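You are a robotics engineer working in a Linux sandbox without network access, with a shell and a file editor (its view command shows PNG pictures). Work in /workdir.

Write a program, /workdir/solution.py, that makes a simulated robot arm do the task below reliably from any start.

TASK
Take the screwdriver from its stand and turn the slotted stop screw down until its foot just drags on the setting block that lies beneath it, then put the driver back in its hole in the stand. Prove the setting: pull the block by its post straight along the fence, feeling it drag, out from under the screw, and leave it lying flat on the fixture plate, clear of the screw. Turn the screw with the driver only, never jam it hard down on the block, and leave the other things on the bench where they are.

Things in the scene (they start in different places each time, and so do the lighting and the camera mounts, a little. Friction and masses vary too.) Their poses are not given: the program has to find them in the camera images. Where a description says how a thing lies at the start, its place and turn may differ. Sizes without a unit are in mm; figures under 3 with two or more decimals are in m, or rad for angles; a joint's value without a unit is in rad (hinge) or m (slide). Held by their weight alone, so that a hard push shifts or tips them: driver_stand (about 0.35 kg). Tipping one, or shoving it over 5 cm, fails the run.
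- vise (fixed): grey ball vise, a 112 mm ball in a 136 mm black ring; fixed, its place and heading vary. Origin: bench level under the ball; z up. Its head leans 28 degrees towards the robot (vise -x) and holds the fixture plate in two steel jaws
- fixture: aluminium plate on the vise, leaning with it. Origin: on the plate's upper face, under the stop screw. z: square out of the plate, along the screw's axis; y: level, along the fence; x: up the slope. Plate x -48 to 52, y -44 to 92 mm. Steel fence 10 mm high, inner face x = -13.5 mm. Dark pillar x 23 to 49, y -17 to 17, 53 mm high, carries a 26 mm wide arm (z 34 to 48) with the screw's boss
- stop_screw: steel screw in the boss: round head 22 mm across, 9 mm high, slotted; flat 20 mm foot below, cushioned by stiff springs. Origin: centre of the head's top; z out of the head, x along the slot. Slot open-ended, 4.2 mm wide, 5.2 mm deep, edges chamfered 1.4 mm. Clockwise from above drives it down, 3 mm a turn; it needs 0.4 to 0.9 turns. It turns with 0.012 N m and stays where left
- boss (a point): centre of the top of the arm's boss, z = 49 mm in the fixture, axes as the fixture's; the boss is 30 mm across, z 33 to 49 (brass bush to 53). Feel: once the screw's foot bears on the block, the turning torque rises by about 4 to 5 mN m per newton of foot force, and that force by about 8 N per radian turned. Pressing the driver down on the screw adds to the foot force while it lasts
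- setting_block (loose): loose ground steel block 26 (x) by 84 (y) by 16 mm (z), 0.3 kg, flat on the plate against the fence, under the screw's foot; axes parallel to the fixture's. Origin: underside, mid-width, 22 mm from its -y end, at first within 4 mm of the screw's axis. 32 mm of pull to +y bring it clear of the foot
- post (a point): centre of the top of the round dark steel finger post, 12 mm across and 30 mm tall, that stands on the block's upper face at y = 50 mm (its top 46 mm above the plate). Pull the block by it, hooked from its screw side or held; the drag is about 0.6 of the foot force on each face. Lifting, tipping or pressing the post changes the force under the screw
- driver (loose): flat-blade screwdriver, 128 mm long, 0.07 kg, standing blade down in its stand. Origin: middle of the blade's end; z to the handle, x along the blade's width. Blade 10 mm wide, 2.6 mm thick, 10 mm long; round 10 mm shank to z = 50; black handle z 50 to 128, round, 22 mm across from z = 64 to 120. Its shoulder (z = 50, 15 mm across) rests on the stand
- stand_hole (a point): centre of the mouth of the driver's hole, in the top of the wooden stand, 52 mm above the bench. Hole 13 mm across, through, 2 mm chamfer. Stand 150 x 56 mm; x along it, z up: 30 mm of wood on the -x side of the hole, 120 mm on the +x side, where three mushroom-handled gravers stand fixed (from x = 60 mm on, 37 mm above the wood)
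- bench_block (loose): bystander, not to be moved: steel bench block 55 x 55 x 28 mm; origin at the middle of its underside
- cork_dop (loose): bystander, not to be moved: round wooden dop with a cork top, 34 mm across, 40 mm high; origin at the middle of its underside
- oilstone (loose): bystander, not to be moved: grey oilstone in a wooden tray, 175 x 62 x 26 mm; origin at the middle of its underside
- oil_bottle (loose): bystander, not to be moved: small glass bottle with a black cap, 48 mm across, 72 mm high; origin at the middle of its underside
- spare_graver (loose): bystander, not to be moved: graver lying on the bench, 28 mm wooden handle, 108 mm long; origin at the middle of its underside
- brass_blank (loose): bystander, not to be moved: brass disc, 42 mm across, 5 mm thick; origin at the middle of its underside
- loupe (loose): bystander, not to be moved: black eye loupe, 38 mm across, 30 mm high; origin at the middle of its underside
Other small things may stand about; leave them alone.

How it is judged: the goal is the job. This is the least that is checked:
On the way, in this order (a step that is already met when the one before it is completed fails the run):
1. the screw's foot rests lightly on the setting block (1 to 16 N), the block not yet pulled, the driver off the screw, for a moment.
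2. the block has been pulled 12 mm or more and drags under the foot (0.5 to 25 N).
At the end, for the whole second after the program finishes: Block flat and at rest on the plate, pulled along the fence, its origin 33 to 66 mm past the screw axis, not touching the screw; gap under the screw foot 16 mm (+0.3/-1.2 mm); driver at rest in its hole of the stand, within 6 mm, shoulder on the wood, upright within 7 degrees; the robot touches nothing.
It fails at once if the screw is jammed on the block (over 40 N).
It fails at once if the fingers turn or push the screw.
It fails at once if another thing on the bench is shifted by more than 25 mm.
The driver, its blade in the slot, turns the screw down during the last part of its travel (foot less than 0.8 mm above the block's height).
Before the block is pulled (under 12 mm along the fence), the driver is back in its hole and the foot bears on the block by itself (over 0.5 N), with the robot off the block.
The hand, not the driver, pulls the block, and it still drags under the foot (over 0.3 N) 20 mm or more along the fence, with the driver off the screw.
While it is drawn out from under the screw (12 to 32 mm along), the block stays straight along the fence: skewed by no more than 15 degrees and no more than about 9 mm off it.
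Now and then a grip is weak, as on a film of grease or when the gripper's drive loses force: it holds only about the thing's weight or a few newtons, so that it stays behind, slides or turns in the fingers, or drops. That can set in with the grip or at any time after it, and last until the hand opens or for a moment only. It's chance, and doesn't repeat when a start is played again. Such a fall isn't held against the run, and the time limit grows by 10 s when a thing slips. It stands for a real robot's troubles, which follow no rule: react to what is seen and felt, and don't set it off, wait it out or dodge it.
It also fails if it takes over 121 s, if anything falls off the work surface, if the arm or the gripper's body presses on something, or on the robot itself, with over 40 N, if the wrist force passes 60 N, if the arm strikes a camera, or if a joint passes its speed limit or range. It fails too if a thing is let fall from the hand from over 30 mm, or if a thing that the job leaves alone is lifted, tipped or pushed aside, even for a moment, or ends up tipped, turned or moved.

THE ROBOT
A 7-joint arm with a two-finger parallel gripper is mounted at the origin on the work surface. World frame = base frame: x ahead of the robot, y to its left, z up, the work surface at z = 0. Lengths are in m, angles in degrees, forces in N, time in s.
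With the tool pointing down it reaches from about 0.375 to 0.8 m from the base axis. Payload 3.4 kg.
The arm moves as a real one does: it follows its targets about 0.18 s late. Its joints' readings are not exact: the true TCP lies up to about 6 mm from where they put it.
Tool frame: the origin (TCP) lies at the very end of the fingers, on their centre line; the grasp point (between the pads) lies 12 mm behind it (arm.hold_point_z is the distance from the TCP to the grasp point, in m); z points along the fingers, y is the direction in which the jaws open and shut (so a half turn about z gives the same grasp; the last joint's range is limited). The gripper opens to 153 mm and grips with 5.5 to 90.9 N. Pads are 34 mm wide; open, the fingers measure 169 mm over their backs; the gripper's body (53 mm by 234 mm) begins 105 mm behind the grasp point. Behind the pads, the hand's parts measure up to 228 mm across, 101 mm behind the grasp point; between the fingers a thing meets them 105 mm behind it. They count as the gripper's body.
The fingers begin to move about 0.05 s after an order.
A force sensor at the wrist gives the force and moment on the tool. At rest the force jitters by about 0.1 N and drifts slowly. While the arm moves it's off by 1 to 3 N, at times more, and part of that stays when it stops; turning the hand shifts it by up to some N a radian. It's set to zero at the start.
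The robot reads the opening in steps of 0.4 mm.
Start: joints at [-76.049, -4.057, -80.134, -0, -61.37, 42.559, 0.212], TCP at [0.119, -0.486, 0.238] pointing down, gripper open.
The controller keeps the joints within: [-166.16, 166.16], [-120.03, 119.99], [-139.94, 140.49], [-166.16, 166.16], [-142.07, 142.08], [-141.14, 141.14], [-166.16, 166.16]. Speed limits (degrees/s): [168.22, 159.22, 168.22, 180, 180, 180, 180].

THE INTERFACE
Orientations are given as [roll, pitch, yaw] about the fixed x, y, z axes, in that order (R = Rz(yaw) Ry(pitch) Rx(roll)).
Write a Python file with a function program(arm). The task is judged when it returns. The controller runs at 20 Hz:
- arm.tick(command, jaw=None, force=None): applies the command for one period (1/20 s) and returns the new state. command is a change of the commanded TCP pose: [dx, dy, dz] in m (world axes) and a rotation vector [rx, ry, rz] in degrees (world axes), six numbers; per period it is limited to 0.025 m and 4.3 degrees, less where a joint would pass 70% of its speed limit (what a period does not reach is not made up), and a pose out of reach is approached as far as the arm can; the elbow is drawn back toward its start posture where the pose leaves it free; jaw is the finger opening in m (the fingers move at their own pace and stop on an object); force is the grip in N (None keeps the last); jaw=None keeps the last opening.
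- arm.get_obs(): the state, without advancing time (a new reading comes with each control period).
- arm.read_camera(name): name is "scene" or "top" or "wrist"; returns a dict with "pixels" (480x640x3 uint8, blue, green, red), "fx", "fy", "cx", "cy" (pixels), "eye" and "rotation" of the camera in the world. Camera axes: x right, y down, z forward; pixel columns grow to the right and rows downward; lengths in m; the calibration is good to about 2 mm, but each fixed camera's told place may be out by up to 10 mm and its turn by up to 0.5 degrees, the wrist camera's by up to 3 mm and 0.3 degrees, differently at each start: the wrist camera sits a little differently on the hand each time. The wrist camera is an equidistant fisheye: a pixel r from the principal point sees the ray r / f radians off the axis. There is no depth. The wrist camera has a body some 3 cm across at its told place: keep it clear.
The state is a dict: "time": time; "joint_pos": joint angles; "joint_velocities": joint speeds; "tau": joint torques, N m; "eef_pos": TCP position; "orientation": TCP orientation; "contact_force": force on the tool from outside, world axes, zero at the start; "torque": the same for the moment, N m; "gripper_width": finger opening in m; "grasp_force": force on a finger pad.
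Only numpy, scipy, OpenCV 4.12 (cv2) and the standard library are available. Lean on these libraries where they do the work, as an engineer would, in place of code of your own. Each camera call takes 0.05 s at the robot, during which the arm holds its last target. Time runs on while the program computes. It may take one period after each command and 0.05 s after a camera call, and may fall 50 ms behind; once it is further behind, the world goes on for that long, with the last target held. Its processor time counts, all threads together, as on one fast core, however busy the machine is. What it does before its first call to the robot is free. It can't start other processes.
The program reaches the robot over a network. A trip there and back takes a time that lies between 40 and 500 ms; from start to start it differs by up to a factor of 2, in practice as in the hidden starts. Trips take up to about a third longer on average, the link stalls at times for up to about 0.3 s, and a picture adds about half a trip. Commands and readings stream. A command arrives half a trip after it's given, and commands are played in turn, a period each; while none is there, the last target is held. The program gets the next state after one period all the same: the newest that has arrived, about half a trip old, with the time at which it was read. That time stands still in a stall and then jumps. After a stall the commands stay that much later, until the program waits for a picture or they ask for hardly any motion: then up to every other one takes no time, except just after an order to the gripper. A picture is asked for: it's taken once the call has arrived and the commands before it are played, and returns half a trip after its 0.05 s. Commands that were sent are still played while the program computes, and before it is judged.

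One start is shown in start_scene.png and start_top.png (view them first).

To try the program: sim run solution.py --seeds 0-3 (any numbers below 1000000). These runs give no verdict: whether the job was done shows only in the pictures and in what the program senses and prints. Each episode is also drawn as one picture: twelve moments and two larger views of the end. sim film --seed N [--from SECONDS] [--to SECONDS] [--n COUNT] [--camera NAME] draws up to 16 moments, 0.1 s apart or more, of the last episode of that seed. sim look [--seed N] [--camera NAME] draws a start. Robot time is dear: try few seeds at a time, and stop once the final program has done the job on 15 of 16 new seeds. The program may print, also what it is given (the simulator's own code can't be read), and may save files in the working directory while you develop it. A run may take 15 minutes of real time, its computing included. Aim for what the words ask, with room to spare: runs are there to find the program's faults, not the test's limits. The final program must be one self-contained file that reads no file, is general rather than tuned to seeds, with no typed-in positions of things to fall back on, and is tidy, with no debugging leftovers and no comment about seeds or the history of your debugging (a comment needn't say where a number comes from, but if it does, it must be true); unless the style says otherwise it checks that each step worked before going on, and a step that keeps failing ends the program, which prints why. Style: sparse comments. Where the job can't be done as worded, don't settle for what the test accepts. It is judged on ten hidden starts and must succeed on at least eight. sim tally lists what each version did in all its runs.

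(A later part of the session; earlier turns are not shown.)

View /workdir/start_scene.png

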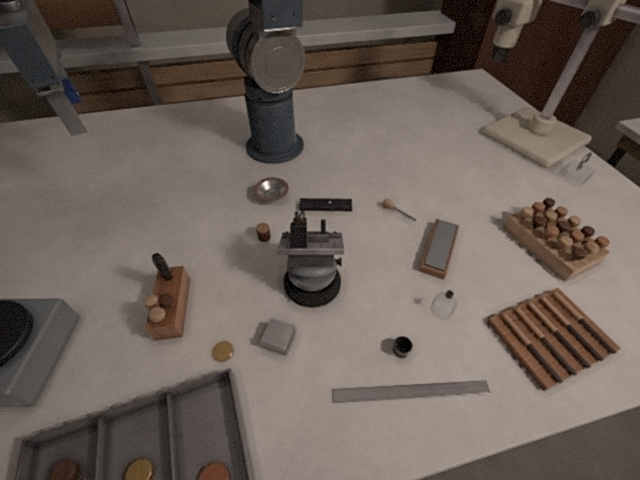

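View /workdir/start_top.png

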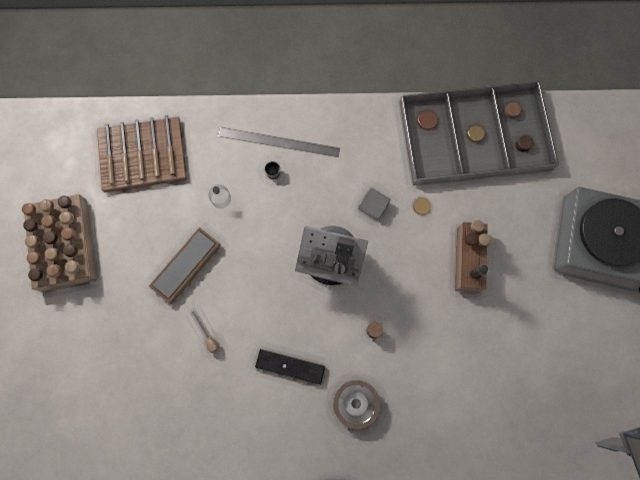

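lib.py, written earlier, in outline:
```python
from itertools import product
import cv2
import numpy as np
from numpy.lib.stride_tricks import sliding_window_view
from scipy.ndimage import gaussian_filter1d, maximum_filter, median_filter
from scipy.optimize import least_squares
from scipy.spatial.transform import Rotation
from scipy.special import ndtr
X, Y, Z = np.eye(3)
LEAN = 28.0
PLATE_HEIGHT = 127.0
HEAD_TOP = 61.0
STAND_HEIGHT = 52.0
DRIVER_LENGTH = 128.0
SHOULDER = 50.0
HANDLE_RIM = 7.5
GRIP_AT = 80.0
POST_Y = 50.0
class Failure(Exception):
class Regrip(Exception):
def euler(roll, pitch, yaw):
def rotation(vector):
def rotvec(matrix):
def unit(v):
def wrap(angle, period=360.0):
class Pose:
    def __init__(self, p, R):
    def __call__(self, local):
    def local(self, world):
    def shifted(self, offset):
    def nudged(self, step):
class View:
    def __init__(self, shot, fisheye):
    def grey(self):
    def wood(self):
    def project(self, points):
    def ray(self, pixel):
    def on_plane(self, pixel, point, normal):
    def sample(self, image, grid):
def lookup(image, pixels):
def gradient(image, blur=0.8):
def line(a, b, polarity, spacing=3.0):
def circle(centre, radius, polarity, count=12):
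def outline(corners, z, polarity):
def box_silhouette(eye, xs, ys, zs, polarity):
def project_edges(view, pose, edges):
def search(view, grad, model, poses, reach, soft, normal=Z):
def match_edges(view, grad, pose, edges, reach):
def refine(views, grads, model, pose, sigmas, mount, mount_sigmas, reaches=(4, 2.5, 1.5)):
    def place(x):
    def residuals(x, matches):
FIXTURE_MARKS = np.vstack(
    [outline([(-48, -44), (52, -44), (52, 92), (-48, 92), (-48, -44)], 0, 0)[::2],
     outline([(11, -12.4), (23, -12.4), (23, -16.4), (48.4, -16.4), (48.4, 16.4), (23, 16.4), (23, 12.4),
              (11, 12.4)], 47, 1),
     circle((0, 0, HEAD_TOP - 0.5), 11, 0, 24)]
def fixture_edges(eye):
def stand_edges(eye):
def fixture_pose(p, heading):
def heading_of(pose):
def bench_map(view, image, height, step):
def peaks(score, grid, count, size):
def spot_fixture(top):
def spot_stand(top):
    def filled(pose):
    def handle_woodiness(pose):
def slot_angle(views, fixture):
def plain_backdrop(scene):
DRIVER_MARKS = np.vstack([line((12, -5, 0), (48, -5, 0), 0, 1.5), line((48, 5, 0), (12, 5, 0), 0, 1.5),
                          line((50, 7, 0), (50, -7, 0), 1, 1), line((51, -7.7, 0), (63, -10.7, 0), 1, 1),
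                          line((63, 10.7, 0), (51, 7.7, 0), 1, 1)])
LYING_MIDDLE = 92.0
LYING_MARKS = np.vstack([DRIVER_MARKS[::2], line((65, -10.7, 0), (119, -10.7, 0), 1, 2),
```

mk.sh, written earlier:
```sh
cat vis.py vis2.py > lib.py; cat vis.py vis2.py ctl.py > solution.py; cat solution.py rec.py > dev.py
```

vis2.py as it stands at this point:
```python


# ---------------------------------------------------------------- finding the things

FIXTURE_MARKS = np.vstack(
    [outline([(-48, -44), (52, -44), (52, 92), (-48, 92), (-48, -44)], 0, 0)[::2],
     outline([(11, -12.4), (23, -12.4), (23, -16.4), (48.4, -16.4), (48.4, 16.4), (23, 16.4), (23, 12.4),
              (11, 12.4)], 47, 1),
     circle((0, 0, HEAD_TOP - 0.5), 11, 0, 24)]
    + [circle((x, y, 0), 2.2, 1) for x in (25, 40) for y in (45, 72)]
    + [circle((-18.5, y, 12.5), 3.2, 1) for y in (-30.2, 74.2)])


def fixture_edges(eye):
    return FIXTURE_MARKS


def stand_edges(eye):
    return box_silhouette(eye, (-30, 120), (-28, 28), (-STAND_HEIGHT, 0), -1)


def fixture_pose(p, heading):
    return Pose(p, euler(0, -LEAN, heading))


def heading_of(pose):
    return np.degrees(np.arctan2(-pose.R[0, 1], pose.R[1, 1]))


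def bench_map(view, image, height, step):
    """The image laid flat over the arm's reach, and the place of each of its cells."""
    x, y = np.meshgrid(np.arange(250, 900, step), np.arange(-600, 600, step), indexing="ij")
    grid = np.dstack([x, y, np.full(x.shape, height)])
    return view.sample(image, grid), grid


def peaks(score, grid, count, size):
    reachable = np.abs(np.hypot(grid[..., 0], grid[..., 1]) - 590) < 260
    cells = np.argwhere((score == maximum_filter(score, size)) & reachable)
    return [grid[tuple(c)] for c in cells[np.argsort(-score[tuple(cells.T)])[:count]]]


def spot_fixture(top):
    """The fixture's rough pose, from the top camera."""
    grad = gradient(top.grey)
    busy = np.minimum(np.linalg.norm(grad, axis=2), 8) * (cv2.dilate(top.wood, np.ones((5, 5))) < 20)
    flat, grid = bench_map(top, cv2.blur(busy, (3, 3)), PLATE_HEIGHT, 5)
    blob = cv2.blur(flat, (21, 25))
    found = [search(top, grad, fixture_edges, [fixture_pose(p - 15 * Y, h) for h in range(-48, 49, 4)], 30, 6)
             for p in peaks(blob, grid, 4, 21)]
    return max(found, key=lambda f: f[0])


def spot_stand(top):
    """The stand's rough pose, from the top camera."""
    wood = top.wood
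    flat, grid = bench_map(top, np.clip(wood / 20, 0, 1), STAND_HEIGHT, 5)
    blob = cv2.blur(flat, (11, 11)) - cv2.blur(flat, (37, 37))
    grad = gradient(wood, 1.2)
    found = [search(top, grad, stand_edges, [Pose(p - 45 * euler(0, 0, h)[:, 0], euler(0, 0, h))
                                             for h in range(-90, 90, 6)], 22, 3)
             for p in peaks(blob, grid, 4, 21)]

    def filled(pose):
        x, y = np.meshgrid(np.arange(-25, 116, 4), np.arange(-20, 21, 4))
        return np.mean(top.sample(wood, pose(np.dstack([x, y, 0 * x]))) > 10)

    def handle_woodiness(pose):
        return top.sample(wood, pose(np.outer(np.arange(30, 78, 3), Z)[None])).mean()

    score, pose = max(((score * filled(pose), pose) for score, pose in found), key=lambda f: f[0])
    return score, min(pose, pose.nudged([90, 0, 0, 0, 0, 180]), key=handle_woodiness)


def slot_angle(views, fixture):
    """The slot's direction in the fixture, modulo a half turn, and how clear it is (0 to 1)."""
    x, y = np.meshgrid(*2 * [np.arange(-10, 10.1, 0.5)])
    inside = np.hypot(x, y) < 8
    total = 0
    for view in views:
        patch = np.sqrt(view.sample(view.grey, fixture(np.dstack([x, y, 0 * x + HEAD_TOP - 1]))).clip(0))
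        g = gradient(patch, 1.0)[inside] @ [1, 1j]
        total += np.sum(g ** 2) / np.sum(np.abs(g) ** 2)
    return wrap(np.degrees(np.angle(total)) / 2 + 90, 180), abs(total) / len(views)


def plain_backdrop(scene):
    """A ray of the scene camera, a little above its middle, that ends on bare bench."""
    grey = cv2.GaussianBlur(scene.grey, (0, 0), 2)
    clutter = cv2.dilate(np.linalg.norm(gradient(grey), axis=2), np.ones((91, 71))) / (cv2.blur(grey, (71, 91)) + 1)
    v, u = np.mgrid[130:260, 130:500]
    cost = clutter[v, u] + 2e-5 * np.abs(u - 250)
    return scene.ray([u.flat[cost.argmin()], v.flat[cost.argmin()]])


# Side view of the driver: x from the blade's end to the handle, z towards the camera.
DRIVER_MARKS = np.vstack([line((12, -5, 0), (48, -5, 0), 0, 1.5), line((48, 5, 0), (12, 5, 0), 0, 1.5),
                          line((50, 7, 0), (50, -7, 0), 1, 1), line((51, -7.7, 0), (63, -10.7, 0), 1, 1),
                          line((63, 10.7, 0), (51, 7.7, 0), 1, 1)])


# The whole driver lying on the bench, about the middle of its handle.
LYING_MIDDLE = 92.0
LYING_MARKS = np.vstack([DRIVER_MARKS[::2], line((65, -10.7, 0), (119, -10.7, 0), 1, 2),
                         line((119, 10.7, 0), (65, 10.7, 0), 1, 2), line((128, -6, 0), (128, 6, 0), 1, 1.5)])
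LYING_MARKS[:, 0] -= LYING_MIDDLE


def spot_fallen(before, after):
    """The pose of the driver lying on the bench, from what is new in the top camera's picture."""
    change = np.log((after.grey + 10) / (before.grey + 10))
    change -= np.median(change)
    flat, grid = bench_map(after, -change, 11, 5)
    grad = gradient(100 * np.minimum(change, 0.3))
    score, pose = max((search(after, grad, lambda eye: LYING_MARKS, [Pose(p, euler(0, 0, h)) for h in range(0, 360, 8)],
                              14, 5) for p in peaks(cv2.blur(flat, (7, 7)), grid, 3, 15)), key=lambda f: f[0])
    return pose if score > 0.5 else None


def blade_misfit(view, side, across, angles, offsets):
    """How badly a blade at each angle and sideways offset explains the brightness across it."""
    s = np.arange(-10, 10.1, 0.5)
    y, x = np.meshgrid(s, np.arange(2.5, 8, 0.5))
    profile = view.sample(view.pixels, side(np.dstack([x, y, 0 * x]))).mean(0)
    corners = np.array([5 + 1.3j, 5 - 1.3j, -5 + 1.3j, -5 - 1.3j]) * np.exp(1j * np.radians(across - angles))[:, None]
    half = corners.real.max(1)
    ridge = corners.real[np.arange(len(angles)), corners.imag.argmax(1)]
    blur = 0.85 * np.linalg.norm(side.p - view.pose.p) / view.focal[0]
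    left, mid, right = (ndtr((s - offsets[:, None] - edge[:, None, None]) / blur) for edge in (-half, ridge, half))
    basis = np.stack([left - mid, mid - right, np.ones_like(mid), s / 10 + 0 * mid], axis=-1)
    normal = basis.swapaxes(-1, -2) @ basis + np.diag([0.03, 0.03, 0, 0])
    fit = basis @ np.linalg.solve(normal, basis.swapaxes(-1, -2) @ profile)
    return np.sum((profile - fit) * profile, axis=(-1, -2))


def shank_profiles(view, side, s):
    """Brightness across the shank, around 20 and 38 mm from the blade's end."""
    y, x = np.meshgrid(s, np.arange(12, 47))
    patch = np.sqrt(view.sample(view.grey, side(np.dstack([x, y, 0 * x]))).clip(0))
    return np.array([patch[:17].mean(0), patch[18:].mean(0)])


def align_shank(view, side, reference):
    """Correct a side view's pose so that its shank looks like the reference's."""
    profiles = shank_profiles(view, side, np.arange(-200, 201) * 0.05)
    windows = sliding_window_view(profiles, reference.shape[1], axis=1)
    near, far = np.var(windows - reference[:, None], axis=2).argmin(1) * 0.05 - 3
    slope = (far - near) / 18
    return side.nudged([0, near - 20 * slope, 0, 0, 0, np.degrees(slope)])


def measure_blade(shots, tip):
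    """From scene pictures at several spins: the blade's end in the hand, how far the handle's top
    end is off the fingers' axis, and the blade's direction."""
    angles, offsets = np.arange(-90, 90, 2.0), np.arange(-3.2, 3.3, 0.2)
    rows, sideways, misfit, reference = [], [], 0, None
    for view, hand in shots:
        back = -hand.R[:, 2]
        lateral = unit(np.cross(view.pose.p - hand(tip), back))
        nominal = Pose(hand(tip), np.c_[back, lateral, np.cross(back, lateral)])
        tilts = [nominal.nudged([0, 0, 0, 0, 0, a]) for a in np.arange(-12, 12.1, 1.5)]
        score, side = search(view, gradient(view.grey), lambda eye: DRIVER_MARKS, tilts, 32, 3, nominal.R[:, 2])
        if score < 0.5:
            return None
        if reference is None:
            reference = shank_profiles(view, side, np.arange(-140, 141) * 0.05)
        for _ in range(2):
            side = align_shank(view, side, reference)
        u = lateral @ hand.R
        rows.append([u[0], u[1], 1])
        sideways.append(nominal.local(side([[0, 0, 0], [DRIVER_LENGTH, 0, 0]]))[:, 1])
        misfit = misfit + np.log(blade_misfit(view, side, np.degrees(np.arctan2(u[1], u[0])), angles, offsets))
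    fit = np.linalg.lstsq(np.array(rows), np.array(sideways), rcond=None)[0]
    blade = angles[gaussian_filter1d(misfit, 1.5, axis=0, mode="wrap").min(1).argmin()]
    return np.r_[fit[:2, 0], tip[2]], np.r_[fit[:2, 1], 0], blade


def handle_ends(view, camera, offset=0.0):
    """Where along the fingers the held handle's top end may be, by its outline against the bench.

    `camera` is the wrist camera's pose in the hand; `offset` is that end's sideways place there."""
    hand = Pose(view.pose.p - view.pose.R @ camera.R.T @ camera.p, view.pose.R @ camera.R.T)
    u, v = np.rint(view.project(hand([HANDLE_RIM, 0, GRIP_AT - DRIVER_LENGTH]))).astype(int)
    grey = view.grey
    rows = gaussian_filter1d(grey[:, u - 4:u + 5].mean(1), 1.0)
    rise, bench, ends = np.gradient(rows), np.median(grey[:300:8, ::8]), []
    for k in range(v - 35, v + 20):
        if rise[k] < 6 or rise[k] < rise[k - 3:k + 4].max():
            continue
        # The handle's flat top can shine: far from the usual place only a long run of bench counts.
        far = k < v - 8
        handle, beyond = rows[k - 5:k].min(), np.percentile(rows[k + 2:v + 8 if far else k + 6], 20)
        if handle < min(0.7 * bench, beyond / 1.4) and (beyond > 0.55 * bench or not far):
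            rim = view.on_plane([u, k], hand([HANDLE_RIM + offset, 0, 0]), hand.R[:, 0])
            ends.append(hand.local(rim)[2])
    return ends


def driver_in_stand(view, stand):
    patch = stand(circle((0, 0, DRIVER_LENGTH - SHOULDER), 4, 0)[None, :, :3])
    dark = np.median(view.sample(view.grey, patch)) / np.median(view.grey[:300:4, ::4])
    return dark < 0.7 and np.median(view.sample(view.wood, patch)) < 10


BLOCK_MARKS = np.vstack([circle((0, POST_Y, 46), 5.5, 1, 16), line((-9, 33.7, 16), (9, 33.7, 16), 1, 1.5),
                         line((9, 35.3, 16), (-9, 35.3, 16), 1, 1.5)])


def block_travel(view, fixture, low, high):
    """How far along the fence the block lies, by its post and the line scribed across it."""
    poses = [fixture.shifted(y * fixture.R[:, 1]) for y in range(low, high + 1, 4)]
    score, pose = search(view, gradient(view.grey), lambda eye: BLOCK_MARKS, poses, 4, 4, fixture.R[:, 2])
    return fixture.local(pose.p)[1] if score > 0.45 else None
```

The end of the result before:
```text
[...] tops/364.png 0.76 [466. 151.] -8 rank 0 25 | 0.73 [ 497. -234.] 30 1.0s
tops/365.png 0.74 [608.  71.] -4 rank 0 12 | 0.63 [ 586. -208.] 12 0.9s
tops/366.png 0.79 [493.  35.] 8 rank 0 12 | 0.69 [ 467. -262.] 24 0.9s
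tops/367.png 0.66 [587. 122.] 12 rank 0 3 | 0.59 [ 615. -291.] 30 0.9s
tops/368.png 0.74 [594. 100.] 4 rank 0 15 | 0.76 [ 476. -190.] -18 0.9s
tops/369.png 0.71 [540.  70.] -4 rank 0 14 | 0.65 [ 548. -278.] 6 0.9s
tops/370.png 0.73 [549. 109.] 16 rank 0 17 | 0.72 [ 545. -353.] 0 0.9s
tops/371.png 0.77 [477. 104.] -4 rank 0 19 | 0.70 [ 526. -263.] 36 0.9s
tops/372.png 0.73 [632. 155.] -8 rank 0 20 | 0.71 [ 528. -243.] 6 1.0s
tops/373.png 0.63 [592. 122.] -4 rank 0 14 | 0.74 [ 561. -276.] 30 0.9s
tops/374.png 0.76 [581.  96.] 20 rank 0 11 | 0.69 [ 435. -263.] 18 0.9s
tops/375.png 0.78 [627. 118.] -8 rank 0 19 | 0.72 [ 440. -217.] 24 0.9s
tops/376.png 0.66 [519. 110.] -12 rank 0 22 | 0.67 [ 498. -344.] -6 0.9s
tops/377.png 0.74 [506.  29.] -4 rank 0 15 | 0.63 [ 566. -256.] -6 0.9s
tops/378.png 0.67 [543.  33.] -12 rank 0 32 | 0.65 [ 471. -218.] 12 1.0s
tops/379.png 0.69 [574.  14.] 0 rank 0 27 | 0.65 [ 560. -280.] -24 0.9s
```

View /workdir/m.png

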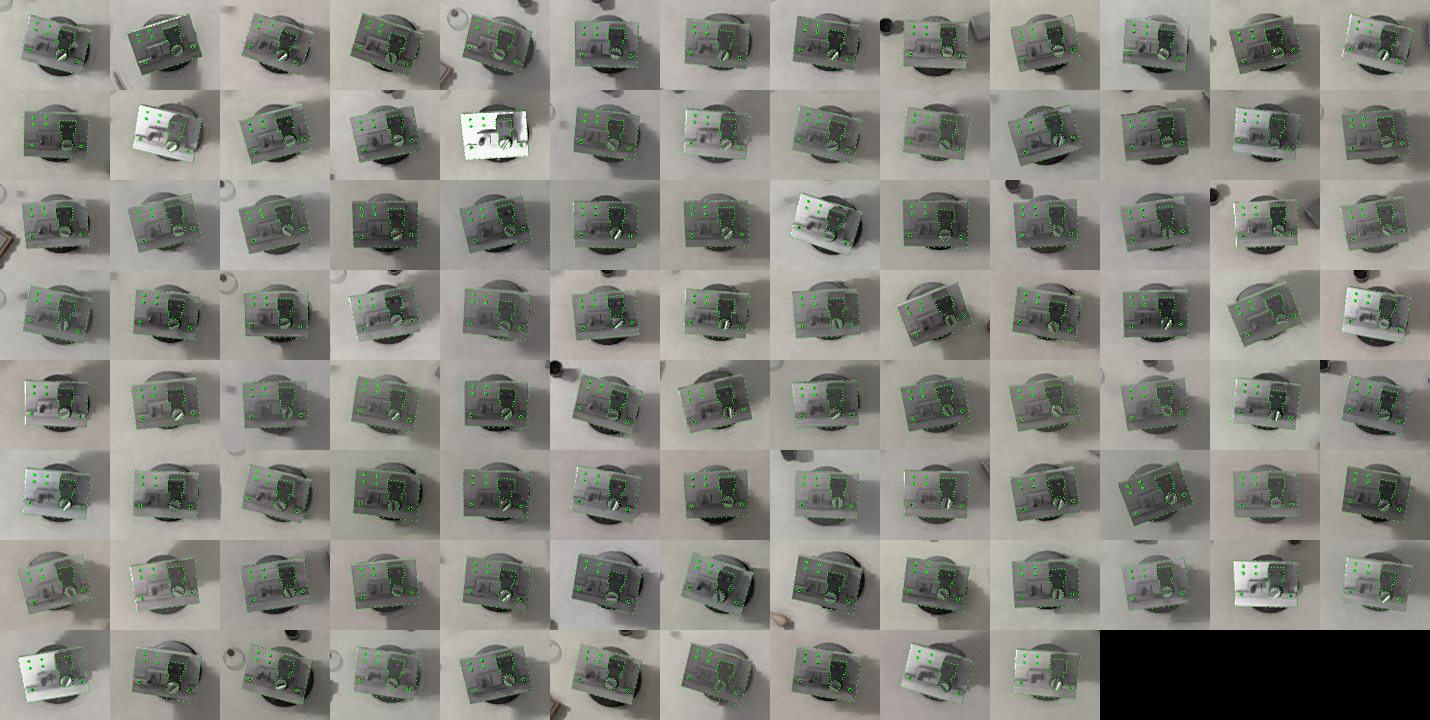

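```bash
cd /workdir && sed -i 's/for p in peaks(blob, grid, 4, 21)\]\n    return max//' vis2.py && python3 - <<E
s=open('vis2.py').read()
old='''    blob = cv2.blur(flat, (21, 25))
    found = [search(top, grad, fixture_edges, [fixture_pose(p - 15 * Y, h) for h in range(-48, 49, 4)], 30, 6)
             for p in peaks(blob, grid, 4, 21)]'''
new='''    found = [search(top, grad, fixture_edges, [fixture_pose(p - 15 * Y, h) for h in range(-48, 49, 4)], 30, 6)
             for p in peaks(cv2.blur(flat, (21, 25)), grid, 3, 21)]'''
assert old in s
open('vis2.py','w').write(s.replace(old,new))
E
sh mk.sh; sim run dev.py --seeds 207,370 | grep -v printed
```

```text
seed 207: ran (87.33 s, 1.3 s of it while the program computed)
  peaks (forces smoothed over 0.04 s; joint_speed as a share of its limit): {'wrist_N': 16.13, 'joint_speed': 0.51}
     24.3 s: blade at 36 degrees, 0.6 mm off the fingers' axis
     36.9 s: screw turned 127 degrees, torque up by 8 mN m
     51.7 s: screw turned 304 degrees, torque up by -3 mN m
     63.4 s: screw turned 393 degrees, torque up by 22 mN m
     81.6 s: the block drags with 5.9 N
     85.9 s: drag 5.9 N at 22 mm, 0.5 N at 42 mm; the block lies at 46 mm
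     85.9 s: done
    d/r_340667.pkl
seed 370: ran (102.26 s, 2.26 s of it while the program computed)
  peaks (forces smoothed over 0.04 s; joint_speed as a share of its limit): {'wrist_N': 15.95, 'joint_speed': 0.6}
     24.6 s: blade at -48 degrees, 0.4 mm off the fingers' axis
     27.2 s: the driver has slid 4 mm in the fingers; putting the driver back
     62.3 s: blade at -46 degrees, 1.2 mm off the fingers' axis
     77.7 s: screw turned 215 degrees, torque up by 23 mN m
     96.3 s: the block drags with 5.9 N
    100.8 s: drag 5.7 N at 22 mm, 0.9 N at 42 mm; the block lies at 45 mm
    100.8 s: done
    d/r_319911.pkl
seed 207 drawn, picture: /workdir/pics/film_78_207.png
seed 370 drawn, picture: /workdir/pics/film_78_370.png
2 run
```

```bash
cd /workdir && grep -n "def handle_ends" -A22 vis2.py; cat > t4.py <<E
from lib import *
import pickle,sys,glob
H=lambda o:Pose(o['eef_pos']*1e3,euler(*o['orientation']))
f=sys.argv[1]
log,pics=pickle.load(open(f,'rb'))
W=[(View(c,True),H(o),o,c) for n,c,o,_ in pics if n=='wrist'];v,h,o,_=W[4];cam=Pose(h.local(v.pose.p),h.R.T@v.pose.R);T=[]
for v,h,o,c in W:
    if .02<o['gripper_width']<.025:
        print(o['time'],o['grasp_force'],np.round(handle_ends(v,cam),1));T.append(cv2.resize(c['pixels'][230:390,270:370],None,fx=2,fy=2))
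cv2.imwrite('m.png',np.hstack(T))
E
python3 t4.py d/r_319911.pkl
```

View /workdir/m.png

```text
177:def handle_ends(view, camera, offset=0.0):
178-    """Where along the fingers the held handle's top end may be, by its outline against the bench.
179-
180-    `camera` is the wrist camera's pose in the hand; `offset` is that end's sideways place there."""
181-    hand = Pose(view.pose.p - view.pose.R @ camera.R.T @ camera.p, view.pose.R @ camera.R.T)
182-    u, v = np.rint(view.project(hand([HANDLE_RIM, 0, GRIP_AT - DRIVER_LENGTH]))).astype(int)
183-    grey = view.grey
184-    rows = gaussian_filter1d(grey[:, u - 4:u + 5].mean(1), 1.0)
185-    rise, bench, ends = np.gradient(rows), np.median(grey[:300:8, ::8]), []
186-    for k in range(v - 35, v + 20):
187-        if rise[k] < 6 or rise[k] < rise[k - 3:k + 4].max():
188-            continue
189-        # The handle's flat top can shine: far from the usual place only a long run of bench counts.
190-        far = k < v - 8
191-        handle, beyond = rows[k - 5:k].min(), np.percentile(rows[k + 2:v + 8 if far else k + 6], 20)
192-        if handle < min(0.7 * bench, beyond / 1.4) and (beyond > 0.55 * bench or not far):
193-            rim = view.on_plane([u, k], hand([HANDLE_RIM + offset, 0, 0]), hand.R[:, 0])
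194-            ends.append(hand.local(rim)[2])
195-    return ends
196-
197-
198-def driver_in_stand(view, stand):
199-    patch = stand(circle((0, 0, DRIVER_LENGTH - SHOULDER), 4, 0)[None, :, :3])
15.0833 49.99657893553376 [-50.9]
16.3 50.0004215631634 [-50.9]
27.2333 49.9962252471596 [-46.7]
27.7417 49.99665532261133 [-46.7]
36.8917 49.99531175941229 []
39.7583 50.00000674277544 [-45.6]
52.7833 49.98973298817873 [-49.8]
54.0167 49.98986321501434 [-49.8]
65.0167 49.98545059002936 [-49.8]
79.025 49.992760070599616 [-48.8]
81.5333 49.98951852321625 [-49.8]
```

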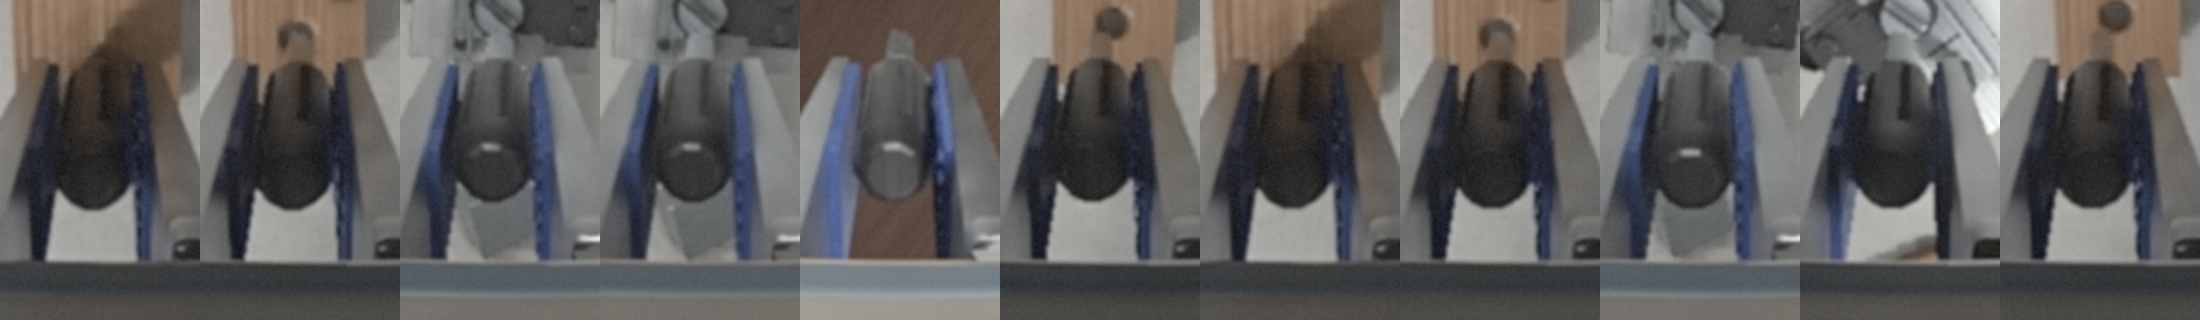

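```bash
cd /workdir && md5sum solution.py; sim run solution.py --seeds 400-407 | grep -v -e printed -e drawn
```

```text
78cc690acadfad28408c43638ff48824  solution.py
seed 400: ran (69.99 s, 1.34 s of it while the program computed)
  peaks (forces smoothed over 0.04 s; joint_speed as a share of its limit): {'wrist_N': 13.85, 'joint_speed': 0.46}
     23.0 s: blade at 36 degrees, 0.3 mm off the fingers' axis
     35.9 s: screw turned 133 degrees, torque up by -3 mN m
     47.3 s: screw turned 214 degrees, torque up by 22 mN m
     64.3 s: the block drags with 4.8 N
     68.6 s: drag 4.3 N at 22 mm, 0.8 N at 42 mm; the block lies at 46 mm
     68.6 s: done
seed 401: ran (86.53 s, 1.76 s of it while the program computed)
  peaks (forces smoothed over 0.04 s; joint_speed as a share of its limit): {'wrist_N': 19.06, 'joint_speed': 0.43}
     25.0 s: blade at -70 degrees, 0.3 mm off the fingers' axis
     38.4 s: screw turned 138 degrees, torque up by -4 mN m
     52.3 s: screw turned 286 degrees, torque up by 20 mN m
     80.8 s: the block drags with 4.3 N
     85.1 s: drag 4.4 N at 22 mm, 0.9 N at 42 mm; the block lies at 47 mm
     85.1 s: done
seed 402: ran (75.91 s, 1.39 s of it while the program computed)
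  peaks (forces smoothed over 0.04 s; joint_speed as a share of its limit): {'wrist_N': 17.49, 'joint_speed': 0.62}
     24.9 s: blade at 4 degrees, 0.3 mm off the fingers' axis
     38.0 s: screw turned 145 degrees, torque up by 1 mN m
     51.3 s: screw turned 279 degrees, torque up by 18 mN m
     70.0 s: the block drags with 5.0 N
     74.5 s: drag 3.6 N at 22 mm, 0.8 N at 42 mm; the block lies at 46 mm
     74.5 s: done
seed 403: ran (76.46 s, 1.44 s of it while the program computed)
  peaks (forces smoothed over 0.04 s; joint_speed as a share of its limit): {'wrist_N': 18.64, 'joint_speed': 0.48}
     24.5 s: blade at -28 degrees, 0.5 mm off the fingers' axis
     39.8 s: screw turned 228 degrees, torque up by -2 mN m
     52.8 s: screw turned 344 degrees, torque up by 19 mN m
     70.7 s: the block drags with 5.8 N
     75.0 s: drag 5.5 N at 22 mm, 0.7 N at 42 mm; the block lies at 47 mm
     75.0 s: done
seed 404: ran (75.81 s, 1.37 s of it while the program computed)
  peaks (forces smoothed over 0.04 s; joint_speed as a share of its limit): {'wrist_N': 18.69, 'joint_speed': 0.58}
     24.3 s: blade at 0 degrees, 0.2 mm off the fingers' axis
     39.6 s: screw turned 216 degrees, torque up by -6 mN m
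     51.9 s: screw turned 313 degrees, torque up by 22 mN m
     70.0 s: the block drags with 4.8 N
     74.4 s: drag 4.1 N at 22 mm, 1.0 N at 42 mm; the block lies at 46 mm
     74.4 s: done
seed 405: ran (76.4 s, 1.32 s of it while the program computed)
  peaks (forces smoothed over 0.04 s; joint_speed as a share of its limit): {'wrist_N': 17.59, 'joint_speed': 0.44}
     24.5 s: blade at -10 degrees, 0.3 mm off the fingers' axis
     40.1 s: screw turned 234 degrees, torque up by -5 mN m
     51.8 s: screw turned 320 degrees, torque up by 20 mN m
     70.7 s: the block drags with 4.7 N
     75.0 s: drag 4.3 N at 22 mm, 0.8 N at 42 mm; the block lies at 46 mm
     75.0 s: done
seed 406: ran (83.55 s, 1.34 s of it while the program computed)
  peaks (forces smoothed over 0.04 s; joint_speed as a share of its limit): {'wrist_N': 14.87, 'joint_speed': 0.55}
     17.4 s: the grip has gone weak; putting the driver back
     43.9 s: blade at -66 degrees, 1.5 mm off the fingers' axis
     60.8 s: screw turned 272 degrees, torque up by 20 mN m
     78.0 s: the block drags with 5.2 N
     82.2 s: drag 4.9 N at 22 mm, 0.9 N at 42 mm; the block lies at 46 mm
     82.2 s: done
seed 407: ran (71.94 s, 1.3 s of it while the program computed)
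  peaks (forces smoothed over 0.04 s; joint_speed as a share of its limit): {'wrist_N': 13.57, 'joint_speed': 0.56}
     21.9 s: blade at -50 degrees, 0.4 mm off the fingers' axis
     35.3 s: screw turned 163 degrees, torque up by 2 mN m
     48.9 s: screw turned 312 degrees, torque up by 21 mN m
     66.3 s: the block drags with 5.7 N
     70.6 s: drag 5.2 N at 22 mm, 0.9 N at 42 mm; the block lies at 46 mm
     70.6 s: done
8 run
```

```bash
cd /workdir && f=$(sim film --seed 401 --from 50 --to 80 --n 16 | awk '{print $2}'); cp $f m.png; f=$(sim film --seed 401 --from 44 --to 70 --n 16 --camera wrist| awk '{print $2}'); cp $f m2.png
```

View /workdir/m2.png

```bash
cd /workdir && sim run solution.py --seeds 408-415 | grep -v -e printed
```

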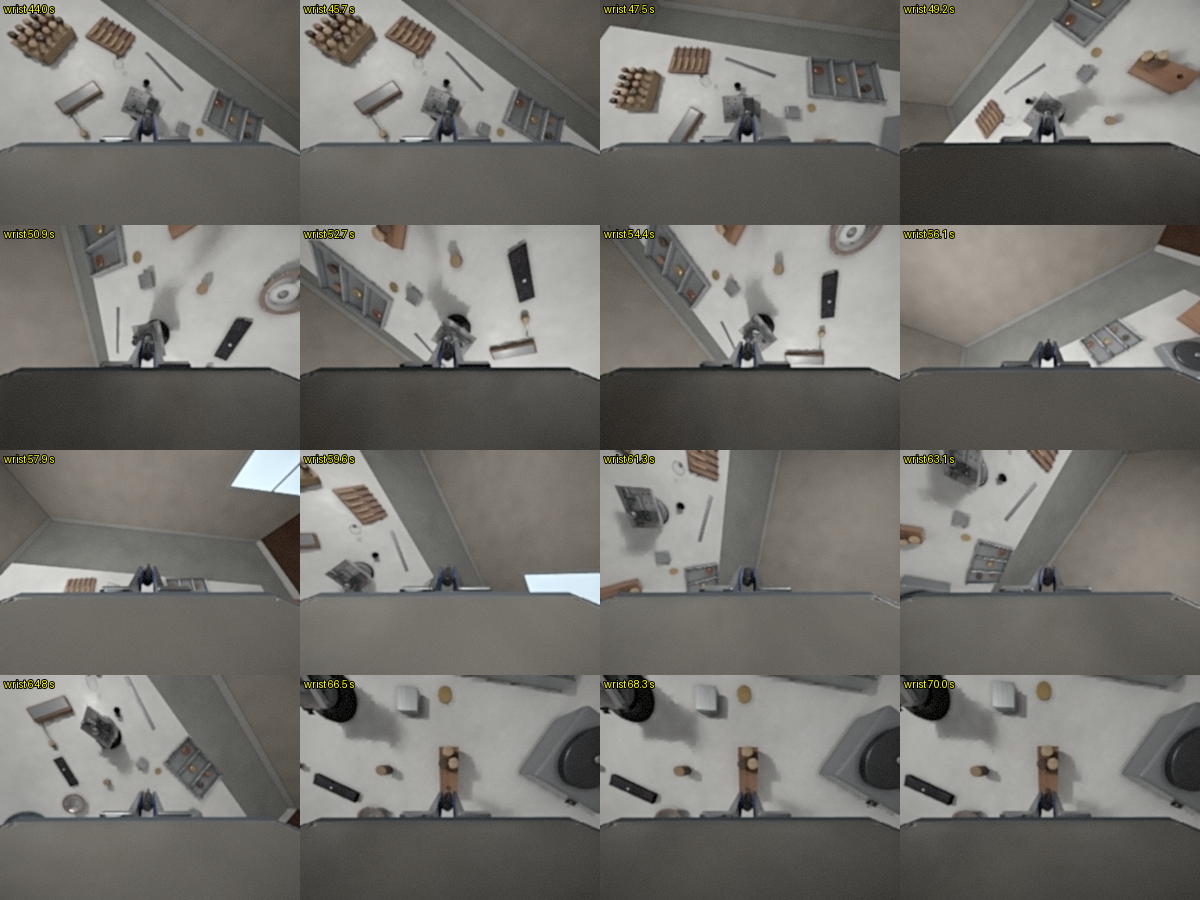

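```text
seed 408: ran (65.45 s, 1.27 s of it while the program computed)
  peaks (forces smoothed over 0.04 s; joint_speed as a share of its limit): {'wrist_N': 12.16, 'joint_speed': 0.63}
     22.9 s: blade at -20 degrees, 0.7 mm off the fingers' axis
     42.3 s: screw turned 262 degrees, torque up by 19 mN m
     59.9 s: the block drags with 5.2 N
     64.1 s: drag 4.9 N at 22 mm, 1.1 N at 42 mm; the block lies at 47 mm
     64.1 s: done
seed 409: ran (76.43 s, 1.24 s of it while the program computed)
  peaks (forces smoothed over 0.04 s; joint_speed as a share of its limit): {'wrist_N': 18.12, 'joint_speed': 0.46}
     24.7 s: blade at -16 degrees, 0.1 mm off the fingers' axis
     40.7 s: screw turned 233 degrees, torque up by 4 mN m
     52.8 s: screw turned 333 degrees, torque up by 21 mN m
     70.5 s: the block drags with 4.6 N
     75.0 s: drag 4.5 N at 22 mm, 0.7 N at 42 mm; the block lies at 46 mm
     75.0 s: done
seed 410: ran (77.18 s, 1.27 s of it while the program computed)
  peaks (forces smoothed over 0.04 s; joint_speed as a share of its limit): {'wrist_N': 16.25, 'joint_speed': 0.61}
     24.0 s: blade at -60 degrees, 0.5 mm off the fingers' axis
     38.2 s: screw turned 184 degrees, torque up by -4 mN m
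     53.0 s: screw turned 367 degrees, torque up by 18 mN m
     71.6 s: the block drags with 5.5 N
     75.8 s: drag 5.0 N at 22 mm, 0.9 N at 42 mm; the block lies at 46 mm
     75.8 s: done
seed 411: ran (82.87 s, 1.18 s of it while the program computed)
  peaks (forces smoothed over 0.04 s; joint_speed as a share of its limit): {'wrist_N': 14.58, 'joint_speed': 0.54}
     22.3 s: blade at 48 degrees, 0.3 mm off the fingers' axis
     34.8 s: screw turned 141 degrees, torque up by 3 mN m
     49.4 s: screw turned 317 degrees, torque up by -3 mN m
     59.9 s: screw turned 376 degrees, torque up by 19 mN m
     77.3 s: the block drags with 4.8 N
     81.5 s: drag 4.1 N at 22 mm, 1.2 N at 42 mm; the block lies at 46 mm
     81.5 s: done
seed 412: ran (78.53 s, 1.32 s of it while the program computed)
  peaks (forces smoothed over 0.04 s; joint_speed as a share of its limit): {'wrist_N': 13.7, 'joint_speed': 0.61}
     24.3 s: blade at 16 degrees, 0.3 mm off the fingers' axis
     40.3 s: screw turned 237 degrees, torque up by -5 mN m
     53.6 s: screw turned 368 degrees, torque up by 23 mN m
     73.0 s: the block drags with 6.3 N
     77.1 s: drag 5.9 N at 22 mm, 0.6 N at 42 mm; the block lies at 46 mm
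     77.1 s: done
seed 413: ran (75.59 s, 1.23 s of it while the program computed)
  peaks (forces smoothed over 0.04 s; joint_speed as a share of its limit): {'wrist_N': 15.69, 'joint_speed': 0.44}
     23.7 s: blade at 60 degrees, 0.6 mm off the fingers' axis
     40.8 s: screw turned 272 degrees, torque up by 3 mN m
     52.0 s: screw turned 343 degrees, torque up by 22 mN m
     70.0 s: the block drags with 4.7 N
     74.2 s: drag 4.2 N at 22 mm, 1.0 N at 42 mm; the block lies at 46 mm
     74.2 s: done
seed 414: ran (80.58 s, 1.31 s of it while the program computed)
  peaks (forces smoothed over 0.04 s; joint_speed as a share of its limit): {'wrist_N': 19.07, 'joint_speed': 0.55}
     14.8 s: the grip has gone weak; putting the driver back
     30.0 s: blade at -58 degrees, 0.2 mm off the fingers' axis
     42.6 s: screw turned 125 degrees, torque up by -1 mN m
     56.9 s: screw turned 289 degrees, torque up by 24 mN m
     75.0 s: the block drags with 4.9 N
     79.2 s: drag 4.1 N at 22 mm, 1.2 N at 42 mm; the block lies at 46 mm
     79.2 s: done
seed 415: ran (86.53 s, 1.68 s of it while the program computed)
  peaks (forces smoothed over 0.04 s; joint_speed as a share of its limit): {'wrist_N': 14.16, 'joint_speed': 0.52}
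     15.4 s: the grip has gone weak; putting the driver back
     47.9 s: blade at -80 degrees, 0.2 mm off the fingers' axis
     63.4 s: screw turned 226 degrees, torque up by 17 mN m
     81.0 s: the block drags with 4.1 N
     85.1 s: drag 3.4 N at 22 mm, 0.9 N at 42 mm; the block lies at 46 mm
     85.1 s: done
seed 408 drawn, picture: /workdir/pics/film_94_408.png
seed 409 drawn, picture: /workdir/pics/film_94_409.png
seed 410 drawn, picture: /workdir/pics/film_94_410.png
seed 411 drawn, picture: /workdir/pics/film_94_411.png
seed 412 drawn, picture: /workdir/pics/film_94_412.png
seed 413 drawn, picture: /workdir/pics/film_94_413.png
seed 414 drawn, picture: /workdir/pics/film_94_414.png
seed 415 drawn, picture: /workdir/pics/film_94_415.png
8 run
```

```bash
cd /workdir && python3 - <<E
import cv2,glob,numpy as np
T=[]
for s in range(400,416):
    im=cv2.imread(sorted(glob.glob(f'pics/film_*_{s}.png'))[-1]);t=cv2.resize(im[675+170:675+370,600+170:600+500],None,fx=1.4,fy=1.4)
    cv2.putText(t,str(s),(5,20),0,0.7,(0,255,255),2);T.append(t)
cv2.imwrite('m.png',np.vstack([np.hstack(T[i:i+4]) for i in range(0,16,4)]))
E
sim tally | tail -7; md5sum solution.py; wc -l solution.py; grep -n "^import\|^from\|open(\|seed\|DBG" solution.py; grep -n '#' solution.py; python3 -m pyflakes solution.py 2>&1 | head; awk 'length>120' solution.py
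```

View /workdir/m.png

```text
version 19, dev_drop120.py: 1 runs, on seeds 3; peak wrist force 6 N, highest fall 1504 mm, largest shift of a thing to be left alone 0 mm
version 20, dev_drop42.py: 1 runs, on seeds 7; peak wrist force 64 N, highest fall 0 mm, largest shift of a thing to be left alone 0 mm
version 21, dev_drop235.py: 1 runs, on seeds 2; peak wrist force 61 N, highest fall 138 mm, largest shift of a thing to be left alone 4 mm
version 22, solution.py: 10 runs, on seeds 200-209; peak wrist force 24 N, highest fall 0 mm, largest shift of a thing to be left alone 0 mm
version 23, dev.py: 1 runs, on seeds 207; peak wrist force 0 N, highest fall 0 mm, largest shift of a thing to be left alone 0 mm
version 24, dev.py: 2 runs, on seeds 207,370; peak wrist force 16 N, highest fall 0 mm, largest shift of a thing to be left alone 0 mm
version 25, solution.py as it stands: 16 runs, on seeds 400-415; peak wrist force 19 N, highest fall 0 mm, largest shift of a thing to be left alone 0 mm
78cc690acadfad28408c43638ff48824  solution.py
1041 solution.py
5:from itertools import product
7:import cv2
8:import numpy as np
9:from numpy.lib.stride_tricks import sliding_window_view
10:from scipy.ndimage import gaussian_filter1d, maximum_filter, median_filter
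11:from scipy.optimize import least_squares
12:from scipy.spatial.transform import Rotation
13:from scipy.special import ndtr
37:# ---------------------------------------------------------------- geometry
77:# ---------------------------------------------------------------- pictures and edge models
128:# An edge model has a row per point: place, direction along the edge, and polarity
129:# (+1: brighter to the right of that direction as seen from above, -1: darker, 0: either).
226:# ---------------------------------------------------------------- finding the things
318:# Side view of the driver: x from the blade's end to the handle, z towards the camera.
324:# The whole driver lying on the bench, about the middle of its handle.
412:        # The handle's flat top can shine: far from the usual place only a long run of bench counts.
438:# ---------------------------------------------------------------- the arm
571:# ---------------------------------------------------------------- the job
632:    # ---- looking round
682:    # ---- the driver
797:            # With a light grip the handle slides in the pads should its shoulder land early.
807:    # ---- a fallen driver
882:    # ---- the screw
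951:        # A screw turned before may already bear: back it off, so that the gauge learns the free torque.
988:    # ---- the block
```

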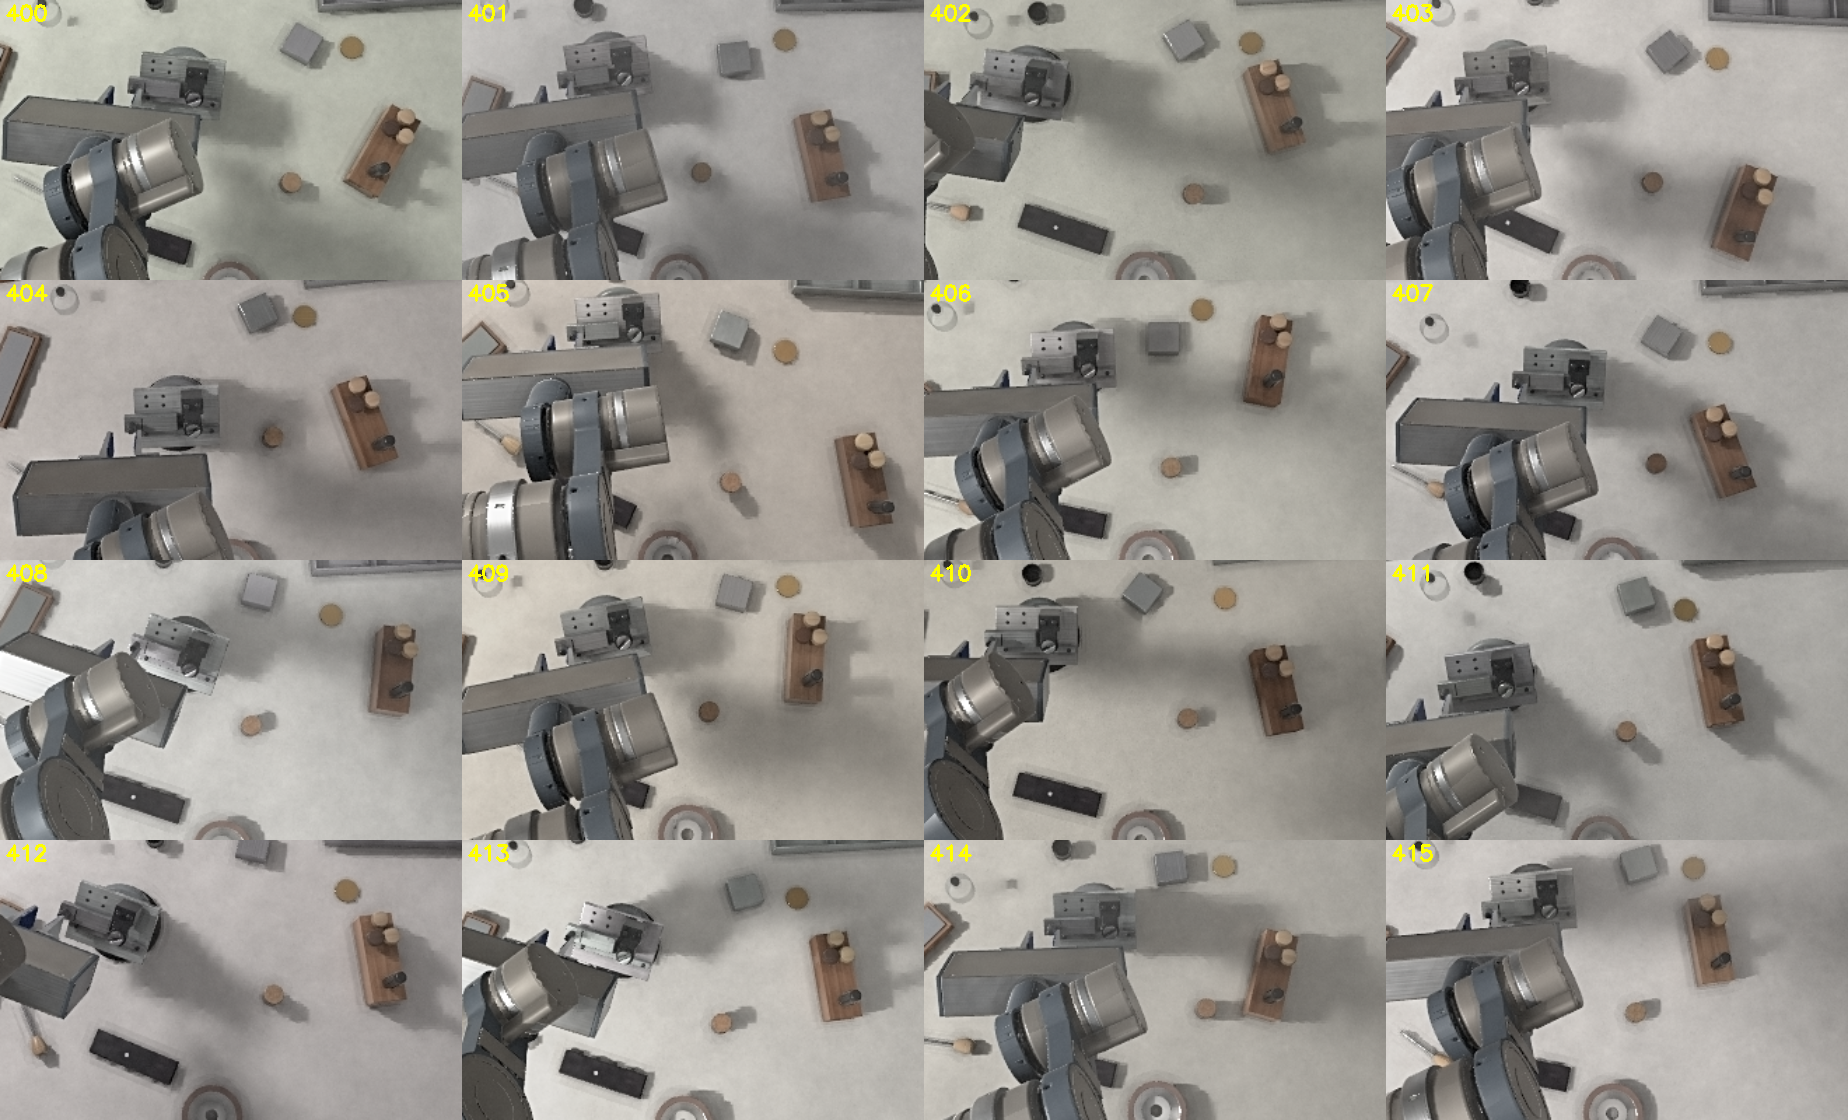

